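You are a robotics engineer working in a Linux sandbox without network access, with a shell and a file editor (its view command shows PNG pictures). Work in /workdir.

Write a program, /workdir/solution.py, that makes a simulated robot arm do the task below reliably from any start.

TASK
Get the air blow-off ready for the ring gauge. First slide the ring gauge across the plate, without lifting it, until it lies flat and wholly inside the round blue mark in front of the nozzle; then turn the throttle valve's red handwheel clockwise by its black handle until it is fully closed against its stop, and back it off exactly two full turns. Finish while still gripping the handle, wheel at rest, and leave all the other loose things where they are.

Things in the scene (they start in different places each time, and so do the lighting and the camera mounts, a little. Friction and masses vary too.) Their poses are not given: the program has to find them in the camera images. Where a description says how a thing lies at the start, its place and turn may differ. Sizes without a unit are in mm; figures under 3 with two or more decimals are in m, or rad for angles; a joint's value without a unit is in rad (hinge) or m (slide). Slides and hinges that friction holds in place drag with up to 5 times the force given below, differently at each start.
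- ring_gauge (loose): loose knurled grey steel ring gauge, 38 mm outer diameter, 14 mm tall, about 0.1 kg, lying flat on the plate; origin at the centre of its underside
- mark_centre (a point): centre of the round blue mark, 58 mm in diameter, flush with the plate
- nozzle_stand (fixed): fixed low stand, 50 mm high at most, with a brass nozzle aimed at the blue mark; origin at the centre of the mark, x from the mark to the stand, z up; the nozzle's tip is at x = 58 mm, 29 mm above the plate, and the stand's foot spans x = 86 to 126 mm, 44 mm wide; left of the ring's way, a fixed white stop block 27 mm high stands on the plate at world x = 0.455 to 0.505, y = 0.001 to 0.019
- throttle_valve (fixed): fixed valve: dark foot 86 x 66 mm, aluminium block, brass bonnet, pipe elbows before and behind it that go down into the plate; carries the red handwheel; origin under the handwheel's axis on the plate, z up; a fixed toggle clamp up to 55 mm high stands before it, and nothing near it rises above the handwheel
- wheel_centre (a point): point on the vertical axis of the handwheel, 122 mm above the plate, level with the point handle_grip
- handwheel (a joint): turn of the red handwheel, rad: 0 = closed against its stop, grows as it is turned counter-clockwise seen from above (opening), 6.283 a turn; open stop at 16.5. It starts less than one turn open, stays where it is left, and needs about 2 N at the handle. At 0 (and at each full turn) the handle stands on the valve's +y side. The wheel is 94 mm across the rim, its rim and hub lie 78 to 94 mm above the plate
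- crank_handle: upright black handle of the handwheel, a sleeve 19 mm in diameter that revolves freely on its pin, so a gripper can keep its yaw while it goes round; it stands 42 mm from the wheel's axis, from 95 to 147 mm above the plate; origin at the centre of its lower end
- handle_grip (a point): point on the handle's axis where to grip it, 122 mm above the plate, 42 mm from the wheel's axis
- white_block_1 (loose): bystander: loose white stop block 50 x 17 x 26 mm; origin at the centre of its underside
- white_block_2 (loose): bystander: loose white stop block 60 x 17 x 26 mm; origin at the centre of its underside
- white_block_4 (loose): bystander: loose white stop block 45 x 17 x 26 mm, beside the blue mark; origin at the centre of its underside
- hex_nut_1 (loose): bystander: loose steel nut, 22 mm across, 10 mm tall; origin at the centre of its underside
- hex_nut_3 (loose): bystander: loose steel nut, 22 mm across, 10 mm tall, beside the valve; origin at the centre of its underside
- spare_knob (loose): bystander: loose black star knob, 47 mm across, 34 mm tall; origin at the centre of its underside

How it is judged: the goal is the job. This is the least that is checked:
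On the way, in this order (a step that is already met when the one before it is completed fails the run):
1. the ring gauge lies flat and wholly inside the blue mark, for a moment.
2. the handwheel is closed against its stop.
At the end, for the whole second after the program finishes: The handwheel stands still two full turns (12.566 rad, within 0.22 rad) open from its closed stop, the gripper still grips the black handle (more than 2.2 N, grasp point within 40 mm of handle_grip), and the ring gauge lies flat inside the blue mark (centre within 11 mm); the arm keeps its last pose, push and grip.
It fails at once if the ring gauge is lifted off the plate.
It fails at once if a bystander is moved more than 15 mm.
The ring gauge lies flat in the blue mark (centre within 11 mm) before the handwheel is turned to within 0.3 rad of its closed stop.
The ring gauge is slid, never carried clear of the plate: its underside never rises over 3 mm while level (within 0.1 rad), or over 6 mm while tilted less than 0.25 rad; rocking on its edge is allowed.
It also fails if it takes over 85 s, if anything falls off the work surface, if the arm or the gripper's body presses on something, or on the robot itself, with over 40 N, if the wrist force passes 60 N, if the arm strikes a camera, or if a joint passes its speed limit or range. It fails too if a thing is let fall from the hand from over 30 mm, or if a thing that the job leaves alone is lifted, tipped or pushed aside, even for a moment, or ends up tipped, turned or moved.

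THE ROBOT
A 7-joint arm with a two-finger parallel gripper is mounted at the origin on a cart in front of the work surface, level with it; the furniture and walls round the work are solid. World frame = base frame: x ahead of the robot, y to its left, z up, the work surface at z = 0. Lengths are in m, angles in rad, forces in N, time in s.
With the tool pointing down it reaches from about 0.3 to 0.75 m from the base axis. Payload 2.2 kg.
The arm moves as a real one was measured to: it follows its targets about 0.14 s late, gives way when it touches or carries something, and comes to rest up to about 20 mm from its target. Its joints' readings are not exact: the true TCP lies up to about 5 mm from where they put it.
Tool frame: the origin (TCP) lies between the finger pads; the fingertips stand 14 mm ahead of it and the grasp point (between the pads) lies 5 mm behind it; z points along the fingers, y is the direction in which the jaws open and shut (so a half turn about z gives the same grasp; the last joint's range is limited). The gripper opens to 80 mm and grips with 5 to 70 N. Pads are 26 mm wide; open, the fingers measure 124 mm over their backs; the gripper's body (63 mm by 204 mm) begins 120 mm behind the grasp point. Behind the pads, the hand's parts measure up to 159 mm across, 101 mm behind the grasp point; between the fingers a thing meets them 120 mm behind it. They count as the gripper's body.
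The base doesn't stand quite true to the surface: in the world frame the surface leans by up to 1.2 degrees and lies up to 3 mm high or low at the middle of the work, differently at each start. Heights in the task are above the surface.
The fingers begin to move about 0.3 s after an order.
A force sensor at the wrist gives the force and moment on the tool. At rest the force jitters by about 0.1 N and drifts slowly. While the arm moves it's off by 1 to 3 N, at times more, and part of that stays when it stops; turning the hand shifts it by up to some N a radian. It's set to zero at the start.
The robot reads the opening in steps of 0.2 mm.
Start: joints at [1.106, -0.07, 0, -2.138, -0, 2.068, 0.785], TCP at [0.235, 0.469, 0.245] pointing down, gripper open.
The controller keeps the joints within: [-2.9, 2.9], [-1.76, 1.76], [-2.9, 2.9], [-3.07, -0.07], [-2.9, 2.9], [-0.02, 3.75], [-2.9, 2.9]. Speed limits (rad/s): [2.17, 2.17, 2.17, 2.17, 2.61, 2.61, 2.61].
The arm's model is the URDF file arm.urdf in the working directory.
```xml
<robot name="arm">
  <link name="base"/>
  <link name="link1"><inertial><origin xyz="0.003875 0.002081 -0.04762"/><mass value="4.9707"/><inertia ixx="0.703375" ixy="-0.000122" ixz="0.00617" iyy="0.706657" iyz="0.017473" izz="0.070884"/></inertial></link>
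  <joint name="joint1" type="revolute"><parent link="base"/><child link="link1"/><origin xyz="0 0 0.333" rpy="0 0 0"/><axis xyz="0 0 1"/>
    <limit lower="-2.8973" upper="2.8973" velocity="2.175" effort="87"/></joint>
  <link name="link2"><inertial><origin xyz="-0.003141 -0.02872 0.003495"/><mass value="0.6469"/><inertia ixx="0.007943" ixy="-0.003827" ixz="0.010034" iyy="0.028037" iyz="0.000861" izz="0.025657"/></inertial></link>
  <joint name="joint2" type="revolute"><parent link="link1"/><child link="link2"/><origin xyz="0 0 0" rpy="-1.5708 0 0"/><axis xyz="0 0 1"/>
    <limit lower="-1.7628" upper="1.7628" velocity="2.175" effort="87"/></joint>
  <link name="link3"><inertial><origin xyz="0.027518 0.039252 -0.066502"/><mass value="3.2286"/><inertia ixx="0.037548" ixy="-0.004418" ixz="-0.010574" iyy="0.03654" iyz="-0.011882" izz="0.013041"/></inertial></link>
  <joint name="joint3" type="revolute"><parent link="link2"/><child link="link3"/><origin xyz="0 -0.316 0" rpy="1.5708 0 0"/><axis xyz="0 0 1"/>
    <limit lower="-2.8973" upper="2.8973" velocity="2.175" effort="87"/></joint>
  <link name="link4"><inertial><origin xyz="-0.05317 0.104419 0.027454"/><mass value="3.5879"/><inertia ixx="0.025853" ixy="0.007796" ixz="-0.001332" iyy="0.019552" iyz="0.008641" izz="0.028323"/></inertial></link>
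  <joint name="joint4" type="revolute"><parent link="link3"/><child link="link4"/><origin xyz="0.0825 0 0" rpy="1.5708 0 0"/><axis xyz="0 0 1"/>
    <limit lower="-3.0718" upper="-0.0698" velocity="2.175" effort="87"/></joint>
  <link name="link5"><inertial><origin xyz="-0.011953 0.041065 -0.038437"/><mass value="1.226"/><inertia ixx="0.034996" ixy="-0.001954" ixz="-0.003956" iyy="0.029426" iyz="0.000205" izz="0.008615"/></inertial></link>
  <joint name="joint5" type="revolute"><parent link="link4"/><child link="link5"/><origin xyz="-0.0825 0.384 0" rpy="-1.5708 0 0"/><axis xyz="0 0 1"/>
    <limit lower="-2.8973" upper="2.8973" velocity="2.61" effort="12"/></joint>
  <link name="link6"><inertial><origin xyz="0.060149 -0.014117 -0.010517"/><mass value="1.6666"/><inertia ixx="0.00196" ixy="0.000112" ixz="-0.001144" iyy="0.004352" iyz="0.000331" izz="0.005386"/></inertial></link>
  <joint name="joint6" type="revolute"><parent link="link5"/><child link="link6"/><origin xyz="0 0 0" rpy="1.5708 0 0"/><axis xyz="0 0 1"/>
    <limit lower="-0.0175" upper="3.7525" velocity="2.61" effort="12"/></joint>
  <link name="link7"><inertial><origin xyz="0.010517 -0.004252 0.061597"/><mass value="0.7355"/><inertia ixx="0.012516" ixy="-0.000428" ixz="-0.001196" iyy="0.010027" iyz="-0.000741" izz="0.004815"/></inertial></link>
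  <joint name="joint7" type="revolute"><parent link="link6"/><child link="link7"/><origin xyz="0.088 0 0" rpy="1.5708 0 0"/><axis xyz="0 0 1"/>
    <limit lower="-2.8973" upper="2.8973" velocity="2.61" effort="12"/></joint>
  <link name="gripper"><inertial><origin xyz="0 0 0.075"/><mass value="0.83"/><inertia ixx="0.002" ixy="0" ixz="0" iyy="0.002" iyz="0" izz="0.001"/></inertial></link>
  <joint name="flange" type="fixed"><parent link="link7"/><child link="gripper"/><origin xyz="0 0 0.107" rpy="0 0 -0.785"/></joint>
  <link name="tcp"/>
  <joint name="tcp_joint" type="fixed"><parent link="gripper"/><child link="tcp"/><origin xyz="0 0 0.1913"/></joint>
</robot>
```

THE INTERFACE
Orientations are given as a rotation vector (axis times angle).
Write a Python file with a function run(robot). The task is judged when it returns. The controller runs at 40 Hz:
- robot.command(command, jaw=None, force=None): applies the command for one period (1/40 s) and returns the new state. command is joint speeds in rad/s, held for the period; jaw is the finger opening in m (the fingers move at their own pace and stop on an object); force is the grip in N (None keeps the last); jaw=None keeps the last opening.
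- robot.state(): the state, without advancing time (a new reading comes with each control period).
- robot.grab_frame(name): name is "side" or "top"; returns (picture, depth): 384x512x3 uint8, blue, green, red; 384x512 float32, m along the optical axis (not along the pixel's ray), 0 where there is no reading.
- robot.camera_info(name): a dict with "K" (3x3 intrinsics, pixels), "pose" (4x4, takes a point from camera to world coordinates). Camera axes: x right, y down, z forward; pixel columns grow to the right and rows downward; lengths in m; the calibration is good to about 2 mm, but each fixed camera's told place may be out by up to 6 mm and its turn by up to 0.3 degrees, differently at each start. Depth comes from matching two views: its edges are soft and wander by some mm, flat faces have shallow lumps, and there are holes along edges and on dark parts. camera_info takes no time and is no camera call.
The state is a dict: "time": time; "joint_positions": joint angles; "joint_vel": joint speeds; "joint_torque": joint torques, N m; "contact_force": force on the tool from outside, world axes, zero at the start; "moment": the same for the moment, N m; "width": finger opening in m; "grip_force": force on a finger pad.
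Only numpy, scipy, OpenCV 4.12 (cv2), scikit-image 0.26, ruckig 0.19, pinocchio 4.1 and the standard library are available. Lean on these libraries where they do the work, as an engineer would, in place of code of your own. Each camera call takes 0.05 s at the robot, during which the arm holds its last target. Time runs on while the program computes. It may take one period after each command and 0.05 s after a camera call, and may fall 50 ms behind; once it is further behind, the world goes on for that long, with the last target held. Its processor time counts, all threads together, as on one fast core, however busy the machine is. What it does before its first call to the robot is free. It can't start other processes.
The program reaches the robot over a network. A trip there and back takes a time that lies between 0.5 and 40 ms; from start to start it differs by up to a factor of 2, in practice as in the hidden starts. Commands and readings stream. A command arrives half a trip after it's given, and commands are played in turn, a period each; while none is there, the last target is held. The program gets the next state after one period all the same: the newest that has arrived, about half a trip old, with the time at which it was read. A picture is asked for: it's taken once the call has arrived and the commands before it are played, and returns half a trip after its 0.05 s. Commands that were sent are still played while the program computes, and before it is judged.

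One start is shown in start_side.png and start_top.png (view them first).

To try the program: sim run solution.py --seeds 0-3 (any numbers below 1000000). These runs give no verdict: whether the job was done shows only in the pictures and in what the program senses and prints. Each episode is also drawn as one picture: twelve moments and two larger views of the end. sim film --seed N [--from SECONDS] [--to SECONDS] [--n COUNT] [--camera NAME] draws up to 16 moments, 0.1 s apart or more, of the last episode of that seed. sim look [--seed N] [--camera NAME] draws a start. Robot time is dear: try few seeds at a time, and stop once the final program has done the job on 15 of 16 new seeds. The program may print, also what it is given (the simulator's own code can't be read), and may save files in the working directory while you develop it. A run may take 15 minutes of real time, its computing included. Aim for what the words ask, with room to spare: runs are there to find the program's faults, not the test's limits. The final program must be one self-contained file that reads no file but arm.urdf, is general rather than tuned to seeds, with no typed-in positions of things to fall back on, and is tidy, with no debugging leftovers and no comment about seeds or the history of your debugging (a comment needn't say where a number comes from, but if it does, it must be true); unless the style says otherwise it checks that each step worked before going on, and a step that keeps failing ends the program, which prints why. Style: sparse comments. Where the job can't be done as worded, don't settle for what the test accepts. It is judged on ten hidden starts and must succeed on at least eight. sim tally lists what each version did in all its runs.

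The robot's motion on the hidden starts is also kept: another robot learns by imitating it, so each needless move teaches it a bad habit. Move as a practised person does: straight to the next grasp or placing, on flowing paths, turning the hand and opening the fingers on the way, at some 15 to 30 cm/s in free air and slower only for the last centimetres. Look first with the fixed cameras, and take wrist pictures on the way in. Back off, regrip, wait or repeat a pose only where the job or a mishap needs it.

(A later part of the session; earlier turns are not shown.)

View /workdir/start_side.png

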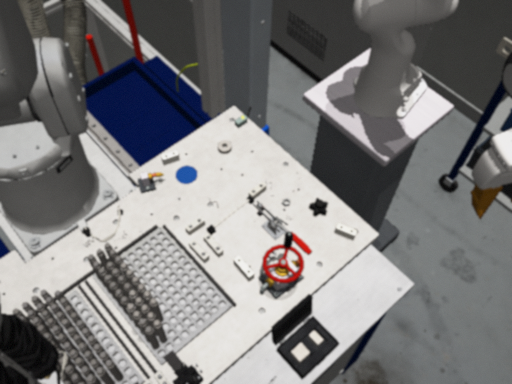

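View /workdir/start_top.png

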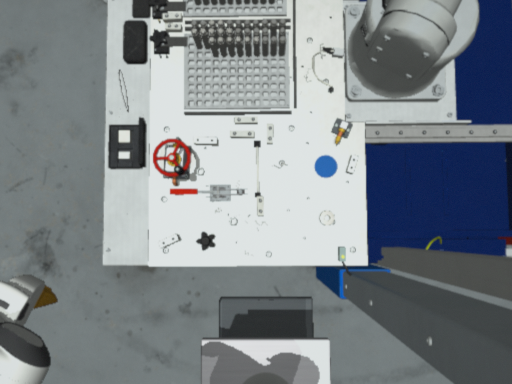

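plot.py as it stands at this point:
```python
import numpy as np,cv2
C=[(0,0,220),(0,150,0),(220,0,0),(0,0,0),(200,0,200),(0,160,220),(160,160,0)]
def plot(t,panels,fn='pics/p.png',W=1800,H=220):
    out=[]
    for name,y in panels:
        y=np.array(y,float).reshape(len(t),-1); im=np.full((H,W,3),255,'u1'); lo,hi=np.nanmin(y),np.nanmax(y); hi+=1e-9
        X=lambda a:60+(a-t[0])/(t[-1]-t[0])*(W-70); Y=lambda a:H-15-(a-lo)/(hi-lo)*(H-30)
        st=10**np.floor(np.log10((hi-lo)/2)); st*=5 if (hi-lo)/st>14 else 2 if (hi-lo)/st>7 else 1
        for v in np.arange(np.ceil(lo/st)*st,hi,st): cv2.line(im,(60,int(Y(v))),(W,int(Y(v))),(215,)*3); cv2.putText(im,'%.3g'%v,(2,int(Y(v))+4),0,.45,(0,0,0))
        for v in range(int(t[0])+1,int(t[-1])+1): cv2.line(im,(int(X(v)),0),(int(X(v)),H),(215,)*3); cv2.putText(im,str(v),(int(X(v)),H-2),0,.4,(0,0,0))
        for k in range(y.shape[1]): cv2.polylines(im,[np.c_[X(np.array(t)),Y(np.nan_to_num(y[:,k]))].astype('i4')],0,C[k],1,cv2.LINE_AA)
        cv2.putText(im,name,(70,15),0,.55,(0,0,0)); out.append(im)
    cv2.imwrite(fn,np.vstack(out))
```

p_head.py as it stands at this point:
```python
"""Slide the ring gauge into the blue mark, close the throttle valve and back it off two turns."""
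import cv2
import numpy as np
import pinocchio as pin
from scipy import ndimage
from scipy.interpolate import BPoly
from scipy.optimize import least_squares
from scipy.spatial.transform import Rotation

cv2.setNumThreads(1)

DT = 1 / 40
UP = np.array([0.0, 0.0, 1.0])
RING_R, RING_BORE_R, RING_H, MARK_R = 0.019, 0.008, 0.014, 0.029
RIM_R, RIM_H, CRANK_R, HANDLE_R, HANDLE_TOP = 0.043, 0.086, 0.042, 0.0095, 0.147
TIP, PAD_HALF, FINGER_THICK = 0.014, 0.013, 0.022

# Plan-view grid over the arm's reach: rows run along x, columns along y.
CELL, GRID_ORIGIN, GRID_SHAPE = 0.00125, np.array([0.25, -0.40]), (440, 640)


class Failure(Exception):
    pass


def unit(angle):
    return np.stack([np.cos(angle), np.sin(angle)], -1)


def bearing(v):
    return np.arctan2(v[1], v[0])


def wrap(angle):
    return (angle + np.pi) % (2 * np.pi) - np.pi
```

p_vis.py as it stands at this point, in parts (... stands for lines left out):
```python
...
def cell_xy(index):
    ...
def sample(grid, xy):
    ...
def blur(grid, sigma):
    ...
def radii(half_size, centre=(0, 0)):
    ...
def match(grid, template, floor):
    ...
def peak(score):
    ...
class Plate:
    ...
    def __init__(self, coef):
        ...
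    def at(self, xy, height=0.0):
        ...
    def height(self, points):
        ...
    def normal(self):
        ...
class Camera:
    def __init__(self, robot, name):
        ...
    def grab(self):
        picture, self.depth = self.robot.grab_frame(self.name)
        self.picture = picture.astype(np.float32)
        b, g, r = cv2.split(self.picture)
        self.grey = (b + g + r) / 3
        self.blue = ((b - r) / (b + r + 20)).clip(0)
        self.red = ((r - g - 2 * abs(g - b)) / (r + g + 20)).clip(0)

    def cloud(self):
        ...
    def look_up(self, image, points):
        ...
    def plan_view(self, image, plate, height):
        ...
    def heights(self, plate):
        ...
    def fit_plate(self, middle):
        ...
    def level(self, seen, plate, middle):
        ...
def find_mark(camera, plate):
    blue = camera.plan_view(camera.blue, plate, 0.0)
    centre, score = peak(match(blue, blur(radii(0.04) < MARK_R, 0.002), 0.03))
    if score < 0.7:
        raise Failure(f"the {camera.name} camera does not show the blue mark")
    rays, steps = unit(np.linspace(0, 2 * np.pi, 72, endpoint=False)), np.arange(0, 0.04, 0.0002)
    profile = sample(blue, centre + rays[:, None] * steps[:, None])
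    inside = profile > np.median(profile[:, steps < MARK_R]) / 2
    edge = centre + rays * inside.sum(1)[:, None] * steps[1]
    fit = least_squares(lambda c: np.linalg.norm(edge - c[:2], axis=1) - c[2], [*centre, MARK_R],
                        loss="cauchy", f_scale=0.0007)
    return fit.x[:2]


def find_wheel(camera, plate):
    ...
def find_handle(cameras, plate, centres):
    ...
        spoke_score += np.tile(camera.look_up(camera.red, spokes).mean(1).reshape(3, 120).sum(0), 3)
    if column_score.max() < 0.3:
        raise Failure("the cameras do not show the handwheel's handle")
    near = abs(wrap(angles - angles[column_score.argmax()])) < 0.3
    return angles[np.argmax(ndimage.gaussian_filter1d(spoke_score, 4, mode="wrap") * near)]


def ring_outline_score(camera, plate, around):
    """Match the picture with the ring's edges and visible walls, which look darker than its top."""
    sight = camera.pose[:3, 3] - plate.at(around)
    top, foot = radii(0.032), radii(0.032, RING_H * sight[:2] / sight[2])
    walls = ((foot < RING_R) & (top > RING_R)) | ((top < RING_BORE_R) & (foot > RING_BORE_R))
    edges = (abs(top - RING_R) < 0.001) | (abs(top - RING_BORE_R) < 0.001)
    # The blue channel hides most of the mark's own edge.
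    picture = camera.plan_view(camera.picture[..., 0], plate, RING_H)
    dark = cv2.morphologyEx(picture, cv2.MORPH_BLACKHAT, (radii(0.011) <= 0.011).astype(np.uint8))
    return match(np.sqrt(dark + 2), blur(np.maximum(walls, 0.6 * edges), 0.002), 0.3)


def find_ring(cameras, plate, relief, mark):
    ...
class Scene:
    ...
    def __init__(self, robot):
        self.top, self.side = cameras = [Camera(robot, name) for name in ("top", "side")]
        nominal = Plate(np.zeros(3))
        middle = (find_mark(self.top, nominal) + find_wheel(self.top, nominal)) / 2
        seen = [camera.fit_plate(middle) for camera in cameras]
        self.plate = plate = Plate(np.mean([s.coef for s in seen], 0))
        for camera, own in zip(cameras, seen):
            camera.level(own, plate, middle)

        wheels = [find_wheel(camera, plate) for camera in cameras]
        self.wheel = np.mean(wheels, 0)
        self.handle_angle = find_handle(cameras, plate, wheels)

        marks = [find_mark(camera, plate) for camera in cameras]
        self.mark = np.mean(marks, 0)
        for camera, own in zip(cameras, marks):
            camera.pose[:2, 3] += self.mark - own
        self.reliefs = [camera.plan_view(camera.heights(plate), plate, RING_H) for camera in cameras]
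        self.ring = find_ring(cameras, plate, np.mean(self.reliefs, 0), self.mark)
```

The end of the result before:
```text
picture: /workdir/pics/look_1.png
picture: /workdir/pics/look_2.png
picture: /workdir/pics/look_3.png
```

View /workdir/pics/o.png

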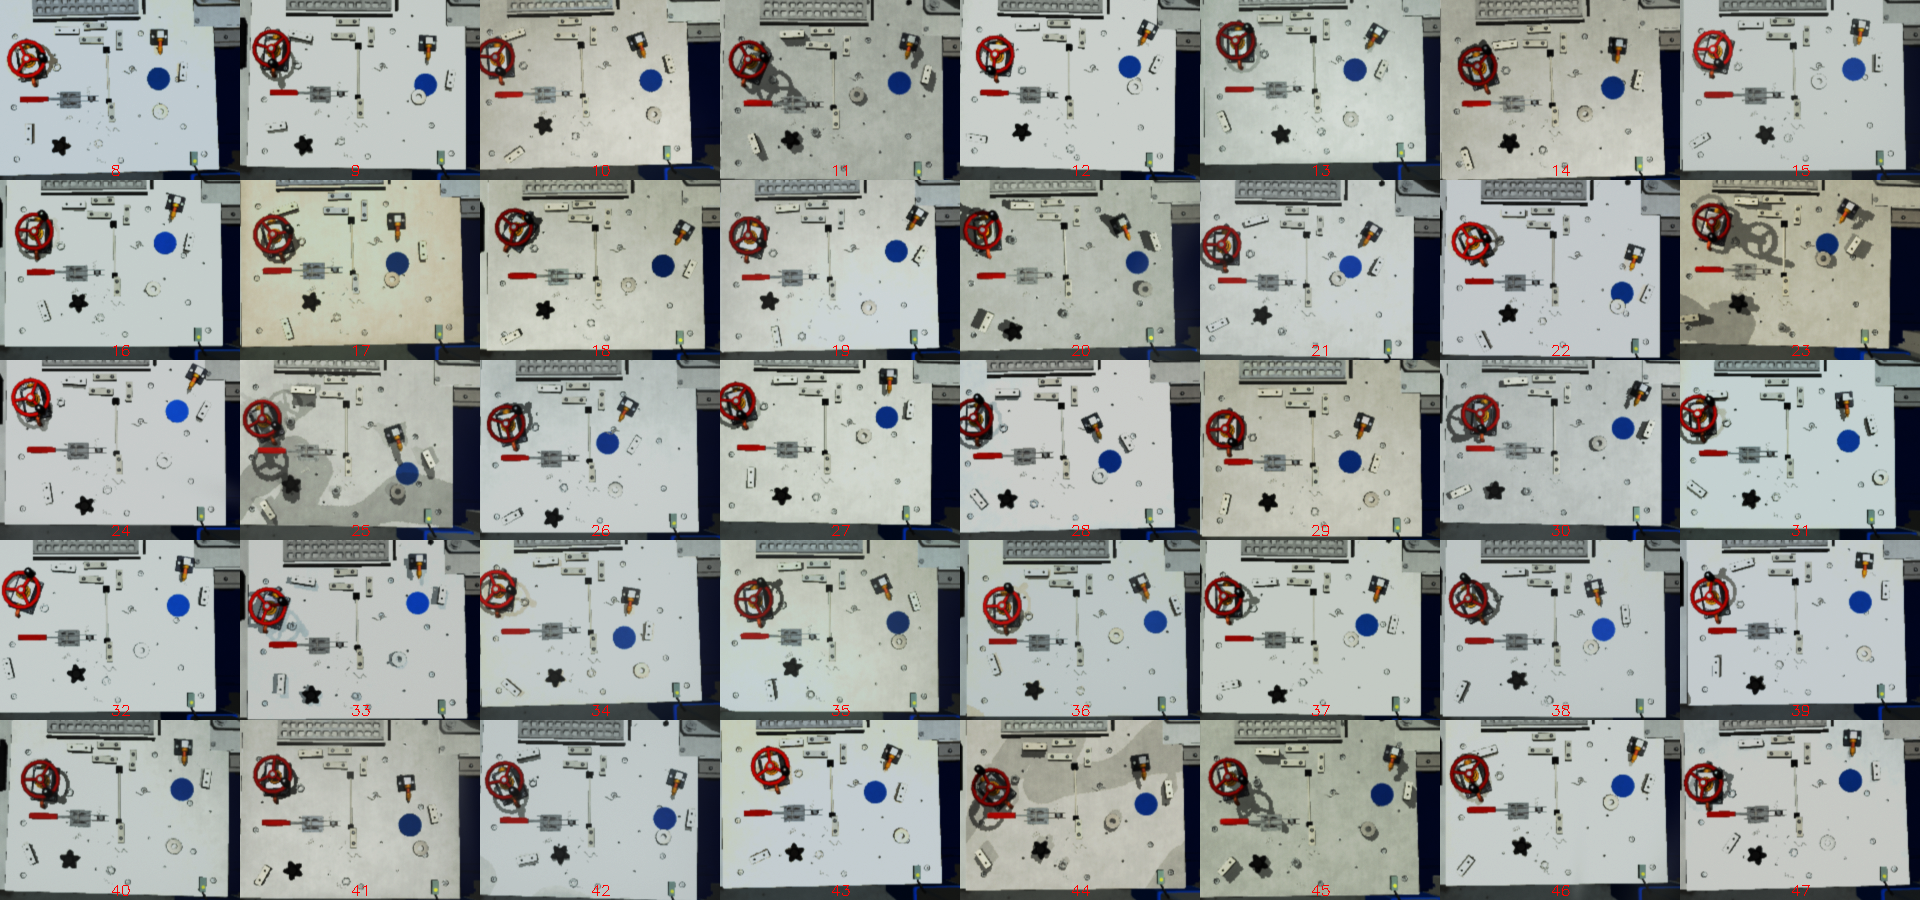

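```bash
cd /workdir; python3 - <<'E'
h=open('p_head.py').read()
h=h.replace("import cv2\n","from collections import deque\n\nimport cv2\n").replace("from scipy import nd","import ruckig\nfrom scipy import nd").replace("0.019, 0.008,","0.019, 0.007,")
h=h.replace("RIM_R, RIM_H, CRANK_R, HANDLE_R, HANDLE_TOP = 0.043, 0.086, 0.042, 0.0095, 0.147","RIM_R, RIM_H, CRANK_R, HANDLE_R, HANDLE_TCP_H = 0.043, 0.086, 0.042, 0.0095, 0.120")
h=h.replace("0.014, 0.013, 0.022\n","0.014, 0.013, 0.018\nJAW_APPROACH, JAW_RELEASE = 0.066, 0.058\nBACK_OFF = 4 * np.pi\n")
open('p_head.py','w').write(h)
v=open('p_vis.py').read()
v=v.replace("        self.grey = (b + g + r) / 3\n","")
v=v.replace("(r + g + 20)).clip(0)\n","(r + g + 20)).clip(0)\n        self.orange = (np.minimum(r - b, 3 * (g - b)) / (r + b + 20)).clip(0)\n").replace("score < 0.7:","score < 0.75:")
v=v.replace("def ring_outline_score",'''def find_stop(camera, plate, centre):
    """Rough bearing of the closed handle, a quarter turn from the copper elbow; None if unseen."""
    angles = np.radians(np.arange(360))
    elbow = plate.at(centre + unit(angles)[:, None] * np.linspace(0.05, 0.062, 7)[:, None], 0.028)
    score = ndimage.gaussian_filter1d(camera.look_up(camera.orange, elbow).mean(1), 3, mode="wrap")
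    return angles[score.argmax()] - np.pi / 2 if score.max() > np.median(score) + 0.1 else None


def ring_outline_score''')
v=v.replace("""        self.plate = plate = Plate(np.mean([s.coef for s in seen], 0))
""","""        self.plate = plate = Plate(np.mean([s.coef for s in seen], 0))
        plate.coef[2] -= plate.at(middle)[2] / 2  # z = 0 is about as good a guess as the cameras'
""")
v=v.replace("plate, wheels)\n\n        marks","plate, wheels)\n        self.stop_angle = find_stop(self.top, plate, wheels[0])\n\n        marks")
v=v[:v.index("        self.reliefs =")]+'''        heights = [camera.heights(plate) for camera in cameras]
        relief = np.mean([c.plan_view(h, plate, RING_H) for c, h in zip(cameras, heights)], 0)
        self.ring = find_ring(cameras, plate, relief, self.mark)

        from_ring = np.linalg.norm(cell_xy(np.dstack(np.indices(GRID_SHAPE))) - self.ring, axis=2)
        blocked = (self.top.plan_view(heights[0], plate, 0.026) > 0.013) & (from_ring > RING_R + 0.006)
        self.clearance = CELL * (ndimage.distance_transform_edt(~blocked) - ndimage.distance_transform_edt(blocked))

    def hand_offset(self, tcp, width):
        """Seen minus reported place of the open fingers, across the side camera's line of sight."""
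        self.side.grab()
        sight = bearing(self.side.pose[:3, 3] - tcp.translation)
        across, steps = np.append(unit(sight - np.pi / 2), 0), np.arange(-0.018, 0.018, 0.0002)
        near_corner = np.sign(tcp.rotation[:, 0] @ across)
        shifts = []
        for side in (-1, 1):
            edge = np.array([tcp.act(np.array([-side * near_corner * PAD_HALF, side * width / 2, -back]))
                             for back in np.linspace(0.012, 0.035, 10)])
            profile = self.side.look_up(self.side.orange, edge[:, None] + side * steps[:, None] * across).mean(0)
            if np.ptp(profile) > 0.2:
                gap = np.flatnonzero(profile[:profile.argmax()] < (profile.max() + profile.min()) / 2)
                shifts += list(side * steps[gap[-1:]])
        if len(shifts) < 2 or np.ptp(shifts) > 0.01:
            print("The fingers are not clearly seen; relying on the camera calibration.")
            return np.zeros(2)
        return np.mean(shifts) * across[:2]

    def ring_from_mark(self):
        """The ring's offset from the mark's centre, from the part of the blue it hides."""
        camera = self.side
        camera.grab()
        sight = camera.pose[:3, 3] - self.plate.at(self.mark)
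        lean = RING_H * sight[:2] / sight[2]
        spots = np.mgrid[-0.027:0.027:0.0015, -0.027:0.027:0.0015].reshape(2, -1).T
        spots = spots[np.linalg.norm(spots, axis=1) < MARK_R - 0.002]
        fingers = cv2.dilate(camera.orange, np.ones((3, 3)))
        spots = spots[camera.look_up(fingers, self.plate.at(self.mark + spots)) < 0.25]
        blue = camera.look_up(camera.blue, self.plate.at(self.mark + spots))
        if len(blue) < 300 or np.percentile(blue, 90) < 0.1:
            raise Failure("the mark is hidden, so the ring's place cannot be checked")
        blue = (blue / np.percentile(blue, 90)).clip(0, 1)

        def misfit(offset):
            axis = offset - np.linspace(0, 1, 5)[:, None] * lean
            distance = np.linalg.norm(spots[:, None] - axis, axis=2).min(1)
            return (1 + np.tanh((distance - RING_R) / 0.003)) / 2 - blue

        return least_squares(misfit, np.zeros(2), x_scale=0.005).x


def plan_slide(scene):
    """Hand yaw and a short curve from ring to mark that keep the ring and fingers clear of things."""
    def footprint(opening, yaw):
        pads = np.array([(x, side * (opening / 2 + y)) for x in (-PAD_HALF, 0, PAD_HALF)
                         for y in (0, FINGER_THICK / 2, FINGER_THICK) for side in (-1, 1)])
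        return np.vstack([pads @ unit(yaw + np.array([0, np.pi / 2])), RING_R * unit(np.arange(12) * np.pi / 6)])

    def room(places, opening, yaw):
        return sample(scene.clearance, places[:, None] + footprint(opening, yaw)).min(1)

    way = scene.mark - scene.ring
    sideways = unit(bearing(way) + np.pi / 2)
    facing = bearing(scene.side.pose[:2, 3] - scene.ring)  # lets the side camera see between the fingers
    options = []
    for bend in np.linspace(-0.1, 0.1, 21):
        for along in (0.25, 0.5, 0.75):
            path = bezier([scene.ring, scene.ring + along * way + bend * sideways, scene.mark], 20)
            for turn in np.linspace(-0.45, 0.45, 7):
                yaw = facing + turn
                gaps = np.array([room(path, 2 * RING_R, yaw).min(), *room(path[:1], JAW_APPROACH, yaw),
                                 *room(path[-1:], JAW_RELEASE, yaw)])
                cost = arc_length(path)[-1] + 0.05 * turn ** 2 + 500 * np.sum((0.02 - gaps).clip(0) ** 2)
                options.append((cost, gaps.min(), yaw, along, bend))
    _, gap, yaw, along, bend = min(options)
    if gap < 0:
        raise Failure("there is no clear way to slide the ring to the mark")
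    return yaw, scene.ring + along * way + bend * sideways


'''
open('p_vis.py','w').write(v)
open('p_head.py','a').write('''def bezier(points, count=400):
    return BPoly(np.array(points)[:, None], [0, 1])(np.linspace(0, 1, count))


def arc_length(path):
    return np.append(0, np.cumsum(np.linalg.norm(np.diff(path, axis=0), axis=1)))


''')
E
cat > p_ctl.py <<'E'
# ---------------------------------------------------------------- moving

def progress(distance, speed, acceleration, end_speed=0.0):
    """Jerk-limited travel from rest, one value a control period."""
    order, trajectory = ruckig.InputParameter(1), ruckig.Trajectory(1)
    order.current_position, order.target_position, order.target_velocity = [0.0], [distance], [end_speed]
    order.max_velocity, order.max_acceleration, order.max_jerk = [speed], [acceleration], [5 * acceleration]
    ruckig.Ruckig(1).calculate(order, trajectory)
    times = np.linspace(0, trajectory.duration, int(trajectory.duration / DT) + 2)[1:]
    return [trajectory.at_time(t)[0][0] for t in times]


class Arm:
    """Tracks a tool-down pose, making up for the give, lag and friction of the arm's own servo."""

    TOOL_STIFFNESS, TOOL_DAMPING = np.repeat([380.0, 10.0], 3), np.repeat([35.0, 2.0], 3)
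    STIFFNESS, DAMPING = np.diag([45.0, 38, 45, 22, 35, 27, 12]), np.diag([5.5, 7, 3, 5, 3, 2.2, 1.3])
    FRICTION = np.array([0.7, 1.2, 0.0, 0.8, 0.3, 0.4, 0.3])
    FREE_JOINTS = [0, 1, 3, 4, 5, 6]
    MAX_SPEED, LOOP_DELAY = 1.6, 2

    def __init__(self, robot, model):
        self.robot, self.model, self.data = robot, model, model.createData()
        self.frame = model.getFrameId("tcp")
        self.forces, self.places = deque(maxlen=10), deque(maxlen=10)
        self.bias, self.up = np.zeros(3), UP
        self.read(robot.state())
        self.sent = self.q.copy()
        self.wanted = deque([self.q] * (self.LOOP_DELAY + 1), maxlen=self.LOOP_DELAY + 1)
        self.velocity, self.acceleration, self.trim = np.zeros((3, 7))
        self.goal, self.yaw = self.place, bearing(self.tcp.rotation[:, 0])

    def kinematics(self, q):
        jacobian = pin.computeFrameJacobian(self.model, self.data, q, self.frame, pin.LOCAL_WORLD_ALIGNED)
        return pin.updateFramePlacement(self.model, self.data, self.frame).copy(), jacobian

    def read(self, state):
        self.q, self.width, self.grip = np.array(state["joint_positions"]), state["width"], state["grip_force"]
        self.tcp = self.kinematics(self.q)[0]
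        self.place = self.tcp.translation.copy()
        self.places.append(self.place)
        self.forces.append(np.array(state["contact_force"]))

    def tare(self):
        self.bias = np.median(self.forces, 0)

    @property
    def force(self):
        return np.mean(list(self.forces)[-3:], 0) - self.bias

    def speed(self, periods=3):
        return np.linalg.norm(self.places[-1] - self.places[-1 - periods]) / (periods * DT)

    def step(self, goal, push=(0, 0, 0), trim=(1, 1, 1), jaw=None, grip=None):
        """One period towards `goal`, pushing with `push`; position errors are integrated along `trim`."""
        self.goal = np.array(goal)
        rotation = pin.exp3(np.cross(UP, self.up)) @ pin.rpy.rpyToMatrix(np.pi, 0.0, float(self.yaw))
        q = self.wanted[-1].copy()
        for _ in range(3):
            pose, jacobian = self.kinematics(q)
            twist = np.r_[goal - pose.translation, pin.log3(rotation @ pose.rotation.T)]
            q[self.FREE_JOINTS] += np.linalg.solve(jacobian[:, self.FREE_JOINTS], twist)
        velocity = (q - self.wanted[-1]) / DT
        change = 0.7 * (velocity - self.velocity)
        self.velocity += change
        self.acceleration += 0.5 * ((change / DT).clip(-4, 4) - self.acceleration)

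        error = self.wanted[0] - self.q
        self.wanted.append(q)
        twist = (jacobian @ error).clip(-0.01, 0.01) * np.r_[trim, 1, 1, 1]
        rate = 4 / (1 + (np.linalg.norm(jacobian[:3] @ velocity) / 0.1) ** 2)
        self.trim[self.FREE_JOINTS] += rate * DT * np.linalg.solve(jacobian[:, self.FREE_JOINTS], twist)
        self.trim = self.trim.clip(-0.08, 0.08)

        stiffness = jacobian.T * self.TOOL_STIFFNESS @ jacobian + self.STIFFNESS
        damping = jacobian.T * self.TOOL_DAMPING @ jacobian + self.DAMPING
        torque = (damping @ self.velocity + self.FRICTION * np.tanh(self.velocity / 0.03)
                  + pin.crba(self.model, self.data, q) @ self.acceleration + jacobian[:3].T @ push)
        command = (q + np.linalg.solve(stiffness, torque) + 0.8 * error + self.trim - self.sent) / DT
        command /= max(1, abs(command).max() / self.MAX_SPEED)
        self.sent += command * DT
        self.read(self.robot.command(command, jaw=jaw, force=grip))
        if np.linalg.norm(self.force) > 45:
            raise Failure("the hand met an unexpectedly large force")

    def move(self, points, speed=0.3, acceleration=0.6, end_speed=0.0, yaw=None, up=None, **options):
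        """Follow the Bezier curve from the present goal by `points`, turning the hand on the way."""
        path = bezier([self.goal, *points])
        length = arc_length(path)
        first = np.r_[self.yaw, self.up]
        last = np.r_[self.yaw if yaw is None else yaw, self.up if up is None else up]
        for s in progress(length[-1], speed, acceleration, end_speed):
            attitude = first + (last - first) * np.sin(min(1, s / length[-1] / 0.85) * np.pi / 2) ** 2
            self.yaw, self.up = attitude[0], attitude[1:]
            self.step(np.array([np.interp(s, length, axis) for axis in path.T]), **options)

    def hold(self, until, timeout, **options):
        for _ in range(round(timeout / DT)):
            if until():
                return True
            self.step(self.goal, **options)
        return until()

    def holds(self, radius):
        return self.grip > 5 and abs(self.width - 2 * radius) < 0.006


# ---------------------------------------------------------------- the ring

def touch_down(arm, plate, xy, yaw):
    """Swing in over `xy` and lower the open fingers until they touch; returns the TCP's height."""
    creep = 0.025
    arm.move([plate.at(xy, h) for h in (0.21, 0.13, TIP + 0.012)], end_speed=creep, yaw=yaw,
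             up=plate.normal, jaw=JAW_APPROACH)
    arm.tare()
    while not (arm.force[2] > 3.5 and arm.speed(2) < creep / 2):
        if plate.height(arm.goal) < TIP - 0.02:
            raise Failure("the fingers did not meet the plate")
        arm.step(arm.goal - creep * DT * UP)
    return plate.height(arm.place)


def grip_ring(arm, plate, height):
    """Close on the ring with the fingertips just clear of the plate."""
    arm.move([arm.goal + (height - plate.height(arm.goal)) * UP], 0.03, 0.3, jaw=0.0, grip=25)
    arm.hold(lambda: arm.grip > 15, 1.5, trim=(1, 1, 0))
    return arm.holds(RING_R)


def drag_ring(arm, plate, places, height):
    """Slide the gripped ring, pressing it lightly on the plate, and let go."""
    arm.move([plate.at(xy, height) for xy in places], 0.12, 0.3, push=-6 * UP, trim=(1, 1, 0))
    arm.hold(lambda: np.linalg.norm((arm.goal - arm.place)[:2]) < 0.0015, 0.8, push=-4 * UP, trim=(1, 1, 0))
    release(arm)


def release(arm):
    if not arm.hold(lambda: arm.width > JAW_RELEASE - 0.003, 2.0, trim=(0, 0, 0), jaw=JAW_RELEASE):
        raise Failure("the fingers did not open")


def place_ring(robot, arm):
    """Returns the scene and the offset from a place seen in it to that place in the arm's readings."""
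    home = arm.goal
    for _ in range(3):
        scene = Scene(robot)
        plate = scene.plate
        yaw, via = plan_slide(scene)
        touch = touch_down(arm, plate, scene.ring, yaw)
        offset = -scene.hand_offset(arm.tcp, arm.width)
        if grip_ring(arm, plate, touch + 0.003):
            break
        print("The fingers missed the ring; looking again.")
        release(arm)
        arm.move([arm.goal + 0.12 * UP, arm.goal + 0.2 * UP, home])
    else:
        raise Failure("the ring gauge could not be gripped")

    # The jaws centre the ring between them, but not along their pads.
    pads = unit(yaw)
    places = [via + offset, scene.mark + offset + pads * (pads @ (arm.place[:2] - offset - scene.ring))]
    for _ in range(4):
        drag_ring(arm, plate, places, plate.height(arm.place))
        miss = scene.ring_from_mark()
        if np.linalg.norm(miss) < 0.0055:
            print(f"The ring lies {1000 * np.linalg.norm(miss):.1f} mm from the mark's centre.")
            return scene, np.append(offset, touch - TIP)
        places = [arm.place[:2] - miss]
        if not grip_ring(arm, plate, touch + 0.003):
            raise Failure("the ring slipped from between the fingers")
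    raise Failure("the ring could not be centred in the mark")


# ---------------------------------------------------------------- the valve

def grip_handle(arm, scene, offset):
    handle = scene.plate.at(scene.wheel + CRANK_R * unit(scene.handle_angle), HANDLE_TCP_H) + offset
    arm.move([arm.goal + 0.09 * UP, arm.goal + 0.2 * UP, handle + 0.13 * UP, handle + 0.09 * UP, handle],
             acceleration=0.5)
    arm.hold(lambda: arm.width < JAW_RELEASE - 0.005, 1.0, jaw=0.0, grip=45)
    arm.tare()
    arm.hold(lambda: arm.grip > 30, 1.5, trim=(0, 0, 0))
    if not arm.holds(HANDLE_R):
        raise Failure("the handle could not be gripped")


class Crank:
    """Leads the gripped handle round, shifting the circle so as to shed radial and vertical force."""

    def __init__(self, arm, plate, centre):
        self.arm, self.plate, self.centre = arm, plate, centre
        self.angle = self.wanted = bearing(arm.goal - centre)
        self.drag = 0.0

    @property
    def load(self):
        """Counter-clockwise force that the hand puts on the handle."""
        return -self.arm.force[:2] @ unit(self.angle + np.pi / 2)

    def step(self, wanted, effort):
        arm, self.wanted = self.arm, wanted
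        radial = np.append(unit(self.angle), 0)
        for axis in (radial, UP):
            force = arm.force @ axis
            self.centre = self.centre + 0.0012 * DT * (force - np.clip(force, -1.5, 1.5)) * axis
        spoke = self.plate.at(CRANK_R * unit(wanted)) - self.plate.at(np.zeros(2))
        arm.step(self.centre + spoke, push=effort * np.append(unit(wanted + np.pi / 2), 0), trim=(0, 0, 0))
        self.angle += wrap(bearing(arm.place - self.centre) - self.angle)
        if not arm.holds(HANDLE_R):
            raise Failure("the handle slipped from the fingers")

    def turn(self, wanted, direction):
        self.drag += 0.06 * (np.clip(direction * self.load, 0, 11) - self.drag)
        self.step(wanted, direction * self.drag)

    def stalled(self):
        return self.load < -max(15, self.drag + 6) and self.arm.speed(5) < 0.008

    def close(self, stop_angle):
        """Turn briskly to near where the stop is expected, then gently until it is felt."""
        start, creep, margin = self.wanted, 0.7, 0.3
        brisk = 0 if stop_angle is None else (start - stop_angle + margin) % (2 * np.pi) - 2 * margin
        travel = iter(progress(brisk, 2.6, 6.0, creep) if brisk > 0.3 else [])
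        while not self.stalled():
            if start - self.wanted > 2 * np.pi + 1:
                raise Failure("the valve's closed stop was not felt within a turn")
            self.turn(start - next(travel, start - self.wanted + creep * DT), -1)

    def back_off(self):
        """Turn BACK_OFF from the stop and come to rest; returns the turn measured."""
        stop_place, stop_angle, start = self.arm.place, self.angle, self.wanted

        def opening():
            return self.angle - stop_angle - wrap(bearing(stop_place - self.centre) - stop_angle)

        for share in np.linspace(1, 0, 6):
            self.step(start, -share * self.drag)
        self.drag = 0.0
        for s in progress(stop_angle + BACK_OFF - start, 3.6, 5.0):
            self.turn(start + s, 1)
        effort = self.drag
        for _ in range(round(3 / DT)):
            short = BACK_OFF - opening()
            if abs(short) < 0.05:
                effort *= 0.7
                if abs(effort) < 0.3 and self.arm.speed(6) < 0.001:
                    break
            else:
                effort = np.clip(effort + 15 * DT * np.sign(short), -20, 20)
            self.step(self.wanted + 0.2 * (self.angle + short - self.wanted), effort)
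        if abs(BACK_OFF - opening()) > 0.12:
            raise Failure(f"the handwheel stopped {opening():.2f} rad from its stop")
        return opening()


def set_valve(arm, scene, offset):
    grip_handle(arm, scene, offset)
    crank = Crank(arm, scene.plate, scene.plate.at(scene.wheel, HANDLE_TCP_H) + offset)
    crank.close(scene.stop_angle)
    print(f"The valve was closed and is now {crank.back_off() / (2 * np.pi):.3f} turns open.")


def run(robot):
    arm = Arm(robot, pin.buildModelFromUrdf("arm.urdf"))
    try:
        scene, offset = place_ring(robot, arm)
        set_valve(arm, scene, offset)
    except Failure as reason:
        print(f"Stopped: {reason}.")
E
cat p_head.py p_vis.py p_ctl.py > solution.py; rm p_*.py
cat > wrap.txt <<'E'

import pickle,time as _t
_run=run; LOG=[]; EX={}
def _hook(cls,name,after):
    f=getattr(cls,name)
    def g(self,*a,**k):
        r=f(self,*a,**k); after(self,r); return r
    setattr(cls,name,g)
_hook(Arm,'step',lambda s,r:LOG.append(dict(s.robot.state(),goal=s.goal,p=s.place,R=s.tcp.rotation.copy(),F=s.force,sent=s.sent.copy(),cr=(lambda c:[c.angle,c.wanted,c.load,c.drag,*c.centre] if c else [np.nan]*7)(EX.get('_c')))))
_hook(Crank,'__init__',lambda s,r:EX.update(_c=s))
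_hook(Crank,'close',lambda s,r:EX.update(stop=s.angle,istop=len(LOG)))
_hook(Scene,'__init__',lambda s,r:EX.update(_s=s))
_hook(Scene,'hand_offset',lambda s,r:EX.update(ho=r,itouch=len(LOG),pic_touch=s.side.picture.astype('u1')))
_hook(Scene,'ring_from_mark',lambda s,r:(EX.setdefault('miss',[]).append(r),EX.update(irel=len(LOG),pic_rel=s.side.picture.astype('u1'))))
_hook(Camera,'__init__',lambda s,r:EX.setdefault(s.name,dict(info=dict(K=s.K,pose=s.pose.copy()),frames=[(s.picture.astype('u1'),s.depth)])))
def run(robot):
    try: _run(robot)
    finally:
        EX['after']=[robot.command(np.zeros(7)) for _ in range(40)]
        for n in ('top','side'): EX[n]['frames'].append(robot.grab_frame(n))
        fn='data/r_%d.pkl'%_t.time_ns(); print(fn)
        pickle.dump(dict({k:v for k,v in EX.items() if k[0]!='_'},L=LOG),open(fn,'wb'))
E
cat > dev.sh <<'E'
cat solution.py wrap.txt > dev.py; sim run dev.py --seeds $1 | tee last.txt; cat last.txt >> all.txt
E
cat > pl.py <<'E'
import pickle,sys,re; from plot import *
f=re.findall(r'data/r_\d+.pkl',open('last.txt').read())[int(sys.argv[1])]
d=pickle.load(open(f,'rb')); L=d['L']; g=lambda k:np.array([l[k] for l in L]); t=g('time'); dl=lambda a,n=2:np.r_[[a[0]]*n,a[:-n]]; c=g('cr'); c0=c[~np.isnan(c[:,0])][:1]
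P=[('p-goal mm',1e3*(g('p')-dl(g('goal')))),('F',g('F')),('z',np.c_[g('p')[:,2],g('goal')[:,2]].clip(-1,.03)*1e3),('w,grip',np.c_[g('width')*1e3,g('grip_force')]),('cmd',np.gradient(g('sent'),axis=0)*40)]
if len(c0): P+=[('load, drag, 50*lag',np.c_[c[:,2:4],50*(dl(c[:,1])-c[:,0])]),('centre',1e3*(c-c0)[:,4:])]
plot(t,P,H=190)
E
cat > t3.py <<'E'
import pickle,glob,time
from solution import *
class R:
    def __init__(s,d,k=0): s.d=d;s.k=k
    def camera_info(s,n): return s.d[n]['info']
    def grab_frame(s,n): return s.d[n]['frames'][s.k]
if __name__=='__main__':
  for f in sorted(glob.glob('data/g_*')):
    d=pickle.load(open(f,'rb')); t=time.process_time(); S=Scene(R(d)); t1=time.process_time(); y,v=plan_slide(S); print(round(t1-t,2),round(time.process_time()-t1,2),round(y,2),S.ring,v.round(3),S.mark.round(3),S.stop_angle)
E
python3 t3.py && sh dev.sh 0 && python3 pl.py 0
```

View /workdir/pics/p.png

```text
0.38 0.08 1.39 [ 0.47375 -0.12375] [ 0.503 -0.123] [ 0.59  -0.119] 1.5533430342749535
0.36 0.08 1.22 [ 0.445 -0.15 ] [ 0.401 -0.06 ] [ 0.5   -0.043] 2.0420352248333655
0.33 0.07 1.09 [ 0.5075 -0.11  ] [ 0.56  -0.114] [ 0.612 -0.118] 1.3788101090755203
0.37 0.08 1.21 [ 0.46125 -0.065  ] [ 0.492 -0.089] [ 0.524 -0.114] 1.3962634015954638
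0.32 0.08 1.24 [ 0.52875 -0.0975 ] [ 0.548 -0.112] [ 0.568 -0.126] 1.7976891295541595
0.34 0.08 0.58 [ 0.5375 -0.195 ] [ 0.478 -0.074] [ 0.582 -0.082] 1.5009831567151233
0.34 0.08 1.04 [ 0.44125 -0.09   ] [ 0.455 -0.101] [ 0.498 -0.132] 1.6057029118347832
0.37 0.08 1.19 [ 0.46875 -0.0625 ] [ 0.483 -0.048] [ 0.535 -0.044] 1.2915436464758039
seed 0: ran (22.99 s, 0.35 s of it while the program computed)
  peaks (forces smoothed over 0.04 s; joint_speed as a share of its limit): {'wrist_N': 17.31, 'joint_speed': 0.37}
  printed:
    The ring lies 1.9 mm from the mark's centre.
    The valve was closed and is now 1.992 turns open.
    data/r_1799216045697821338.pkl
seed 0 drawn, picture: /workdir/pics/film_10_0.png
1 run
```

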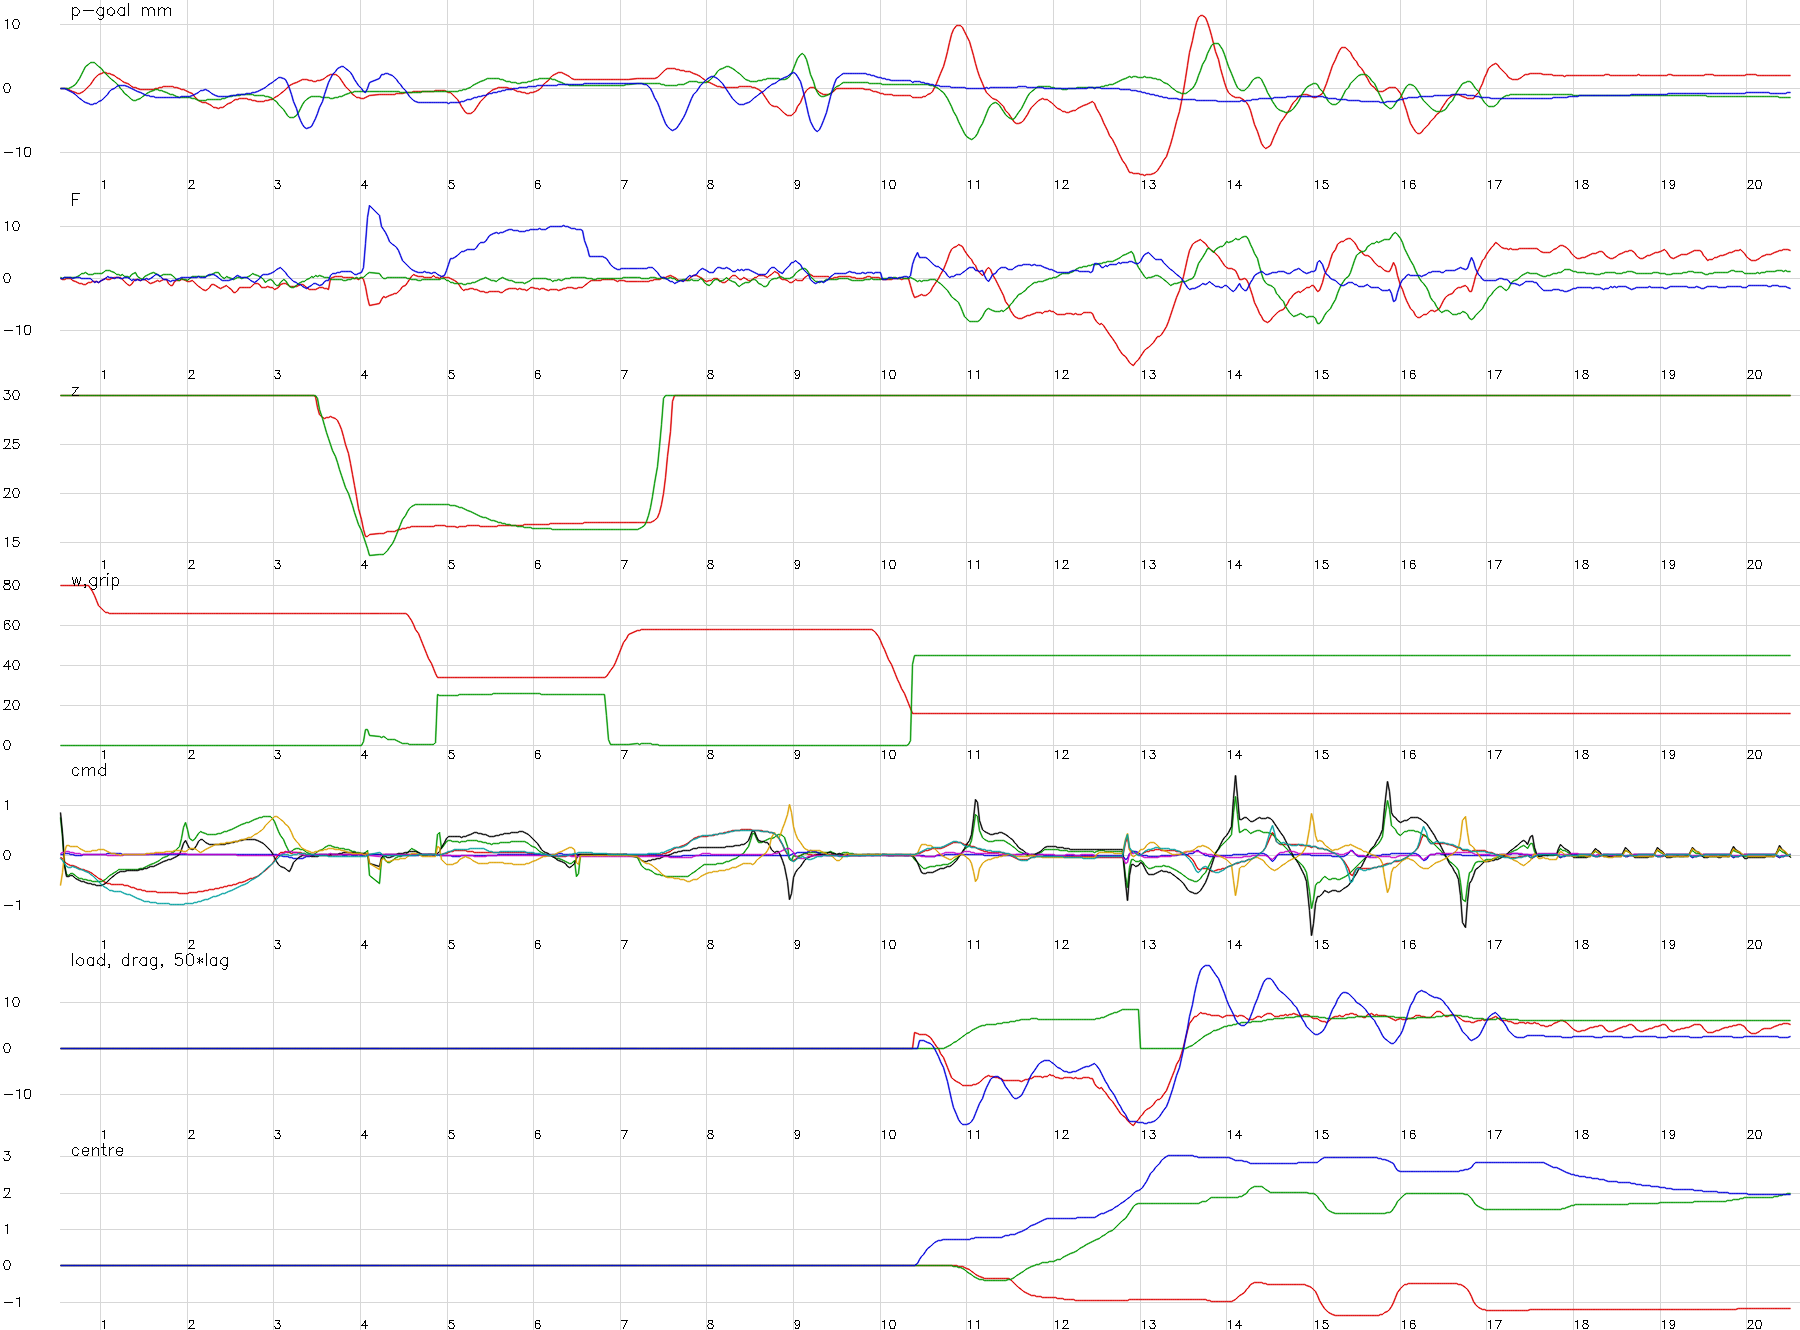

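View /workdir/pics/film_10_0.png

```bash
cd /workdir; cat > t4.py <<'E'
from t3 import *
def draw(S):
    y,v=plan_slide(S); o=S.top.plan_view(S.top.picture,S.plate,.026).astype('u1'); o[abs(S.clearance-.001)<.0008]=(0,0,255)
    o=cv2.resize(o,None,fx=2,fy=2); px=lambda p:((p-GRID_ORIGIN)/CELL*2)[...,::-1].astype('i4')
    path=bezier([S.ring,v,S.mark],8)
    for p,w,c in [(p,.038,(0,160,0)) for p in path]+[(path[0],JAW_APPROACH,(255,0,255)),(path[-1],JAW_RELEASE,(255,0,255))]:
        for s in (-1,1): cv2.polylines(o,[px(p+np.array([(-.013,s*w/2),(.013,s*w/2),(.013,s*(w/2+.018)),(-.013,s*(w/2+.018))])@unit(y+np.array([0,np.pi/2])))],1,c)
    return o[220:700,240:700][::-1,::-1]
if __name__=='__main__':
    ims=[draw(Scene(R(pickle.load(open(f,'rb'))))) for f in sorted(glob.glob('data/g_*'))]
    cv2.imwrite('pics/o.png',np.vstack([np.hstack(ims[:4]),np.hstack(ims[4:8])]))
E
python3 t4.py
```

View /workdir/pics/o.png

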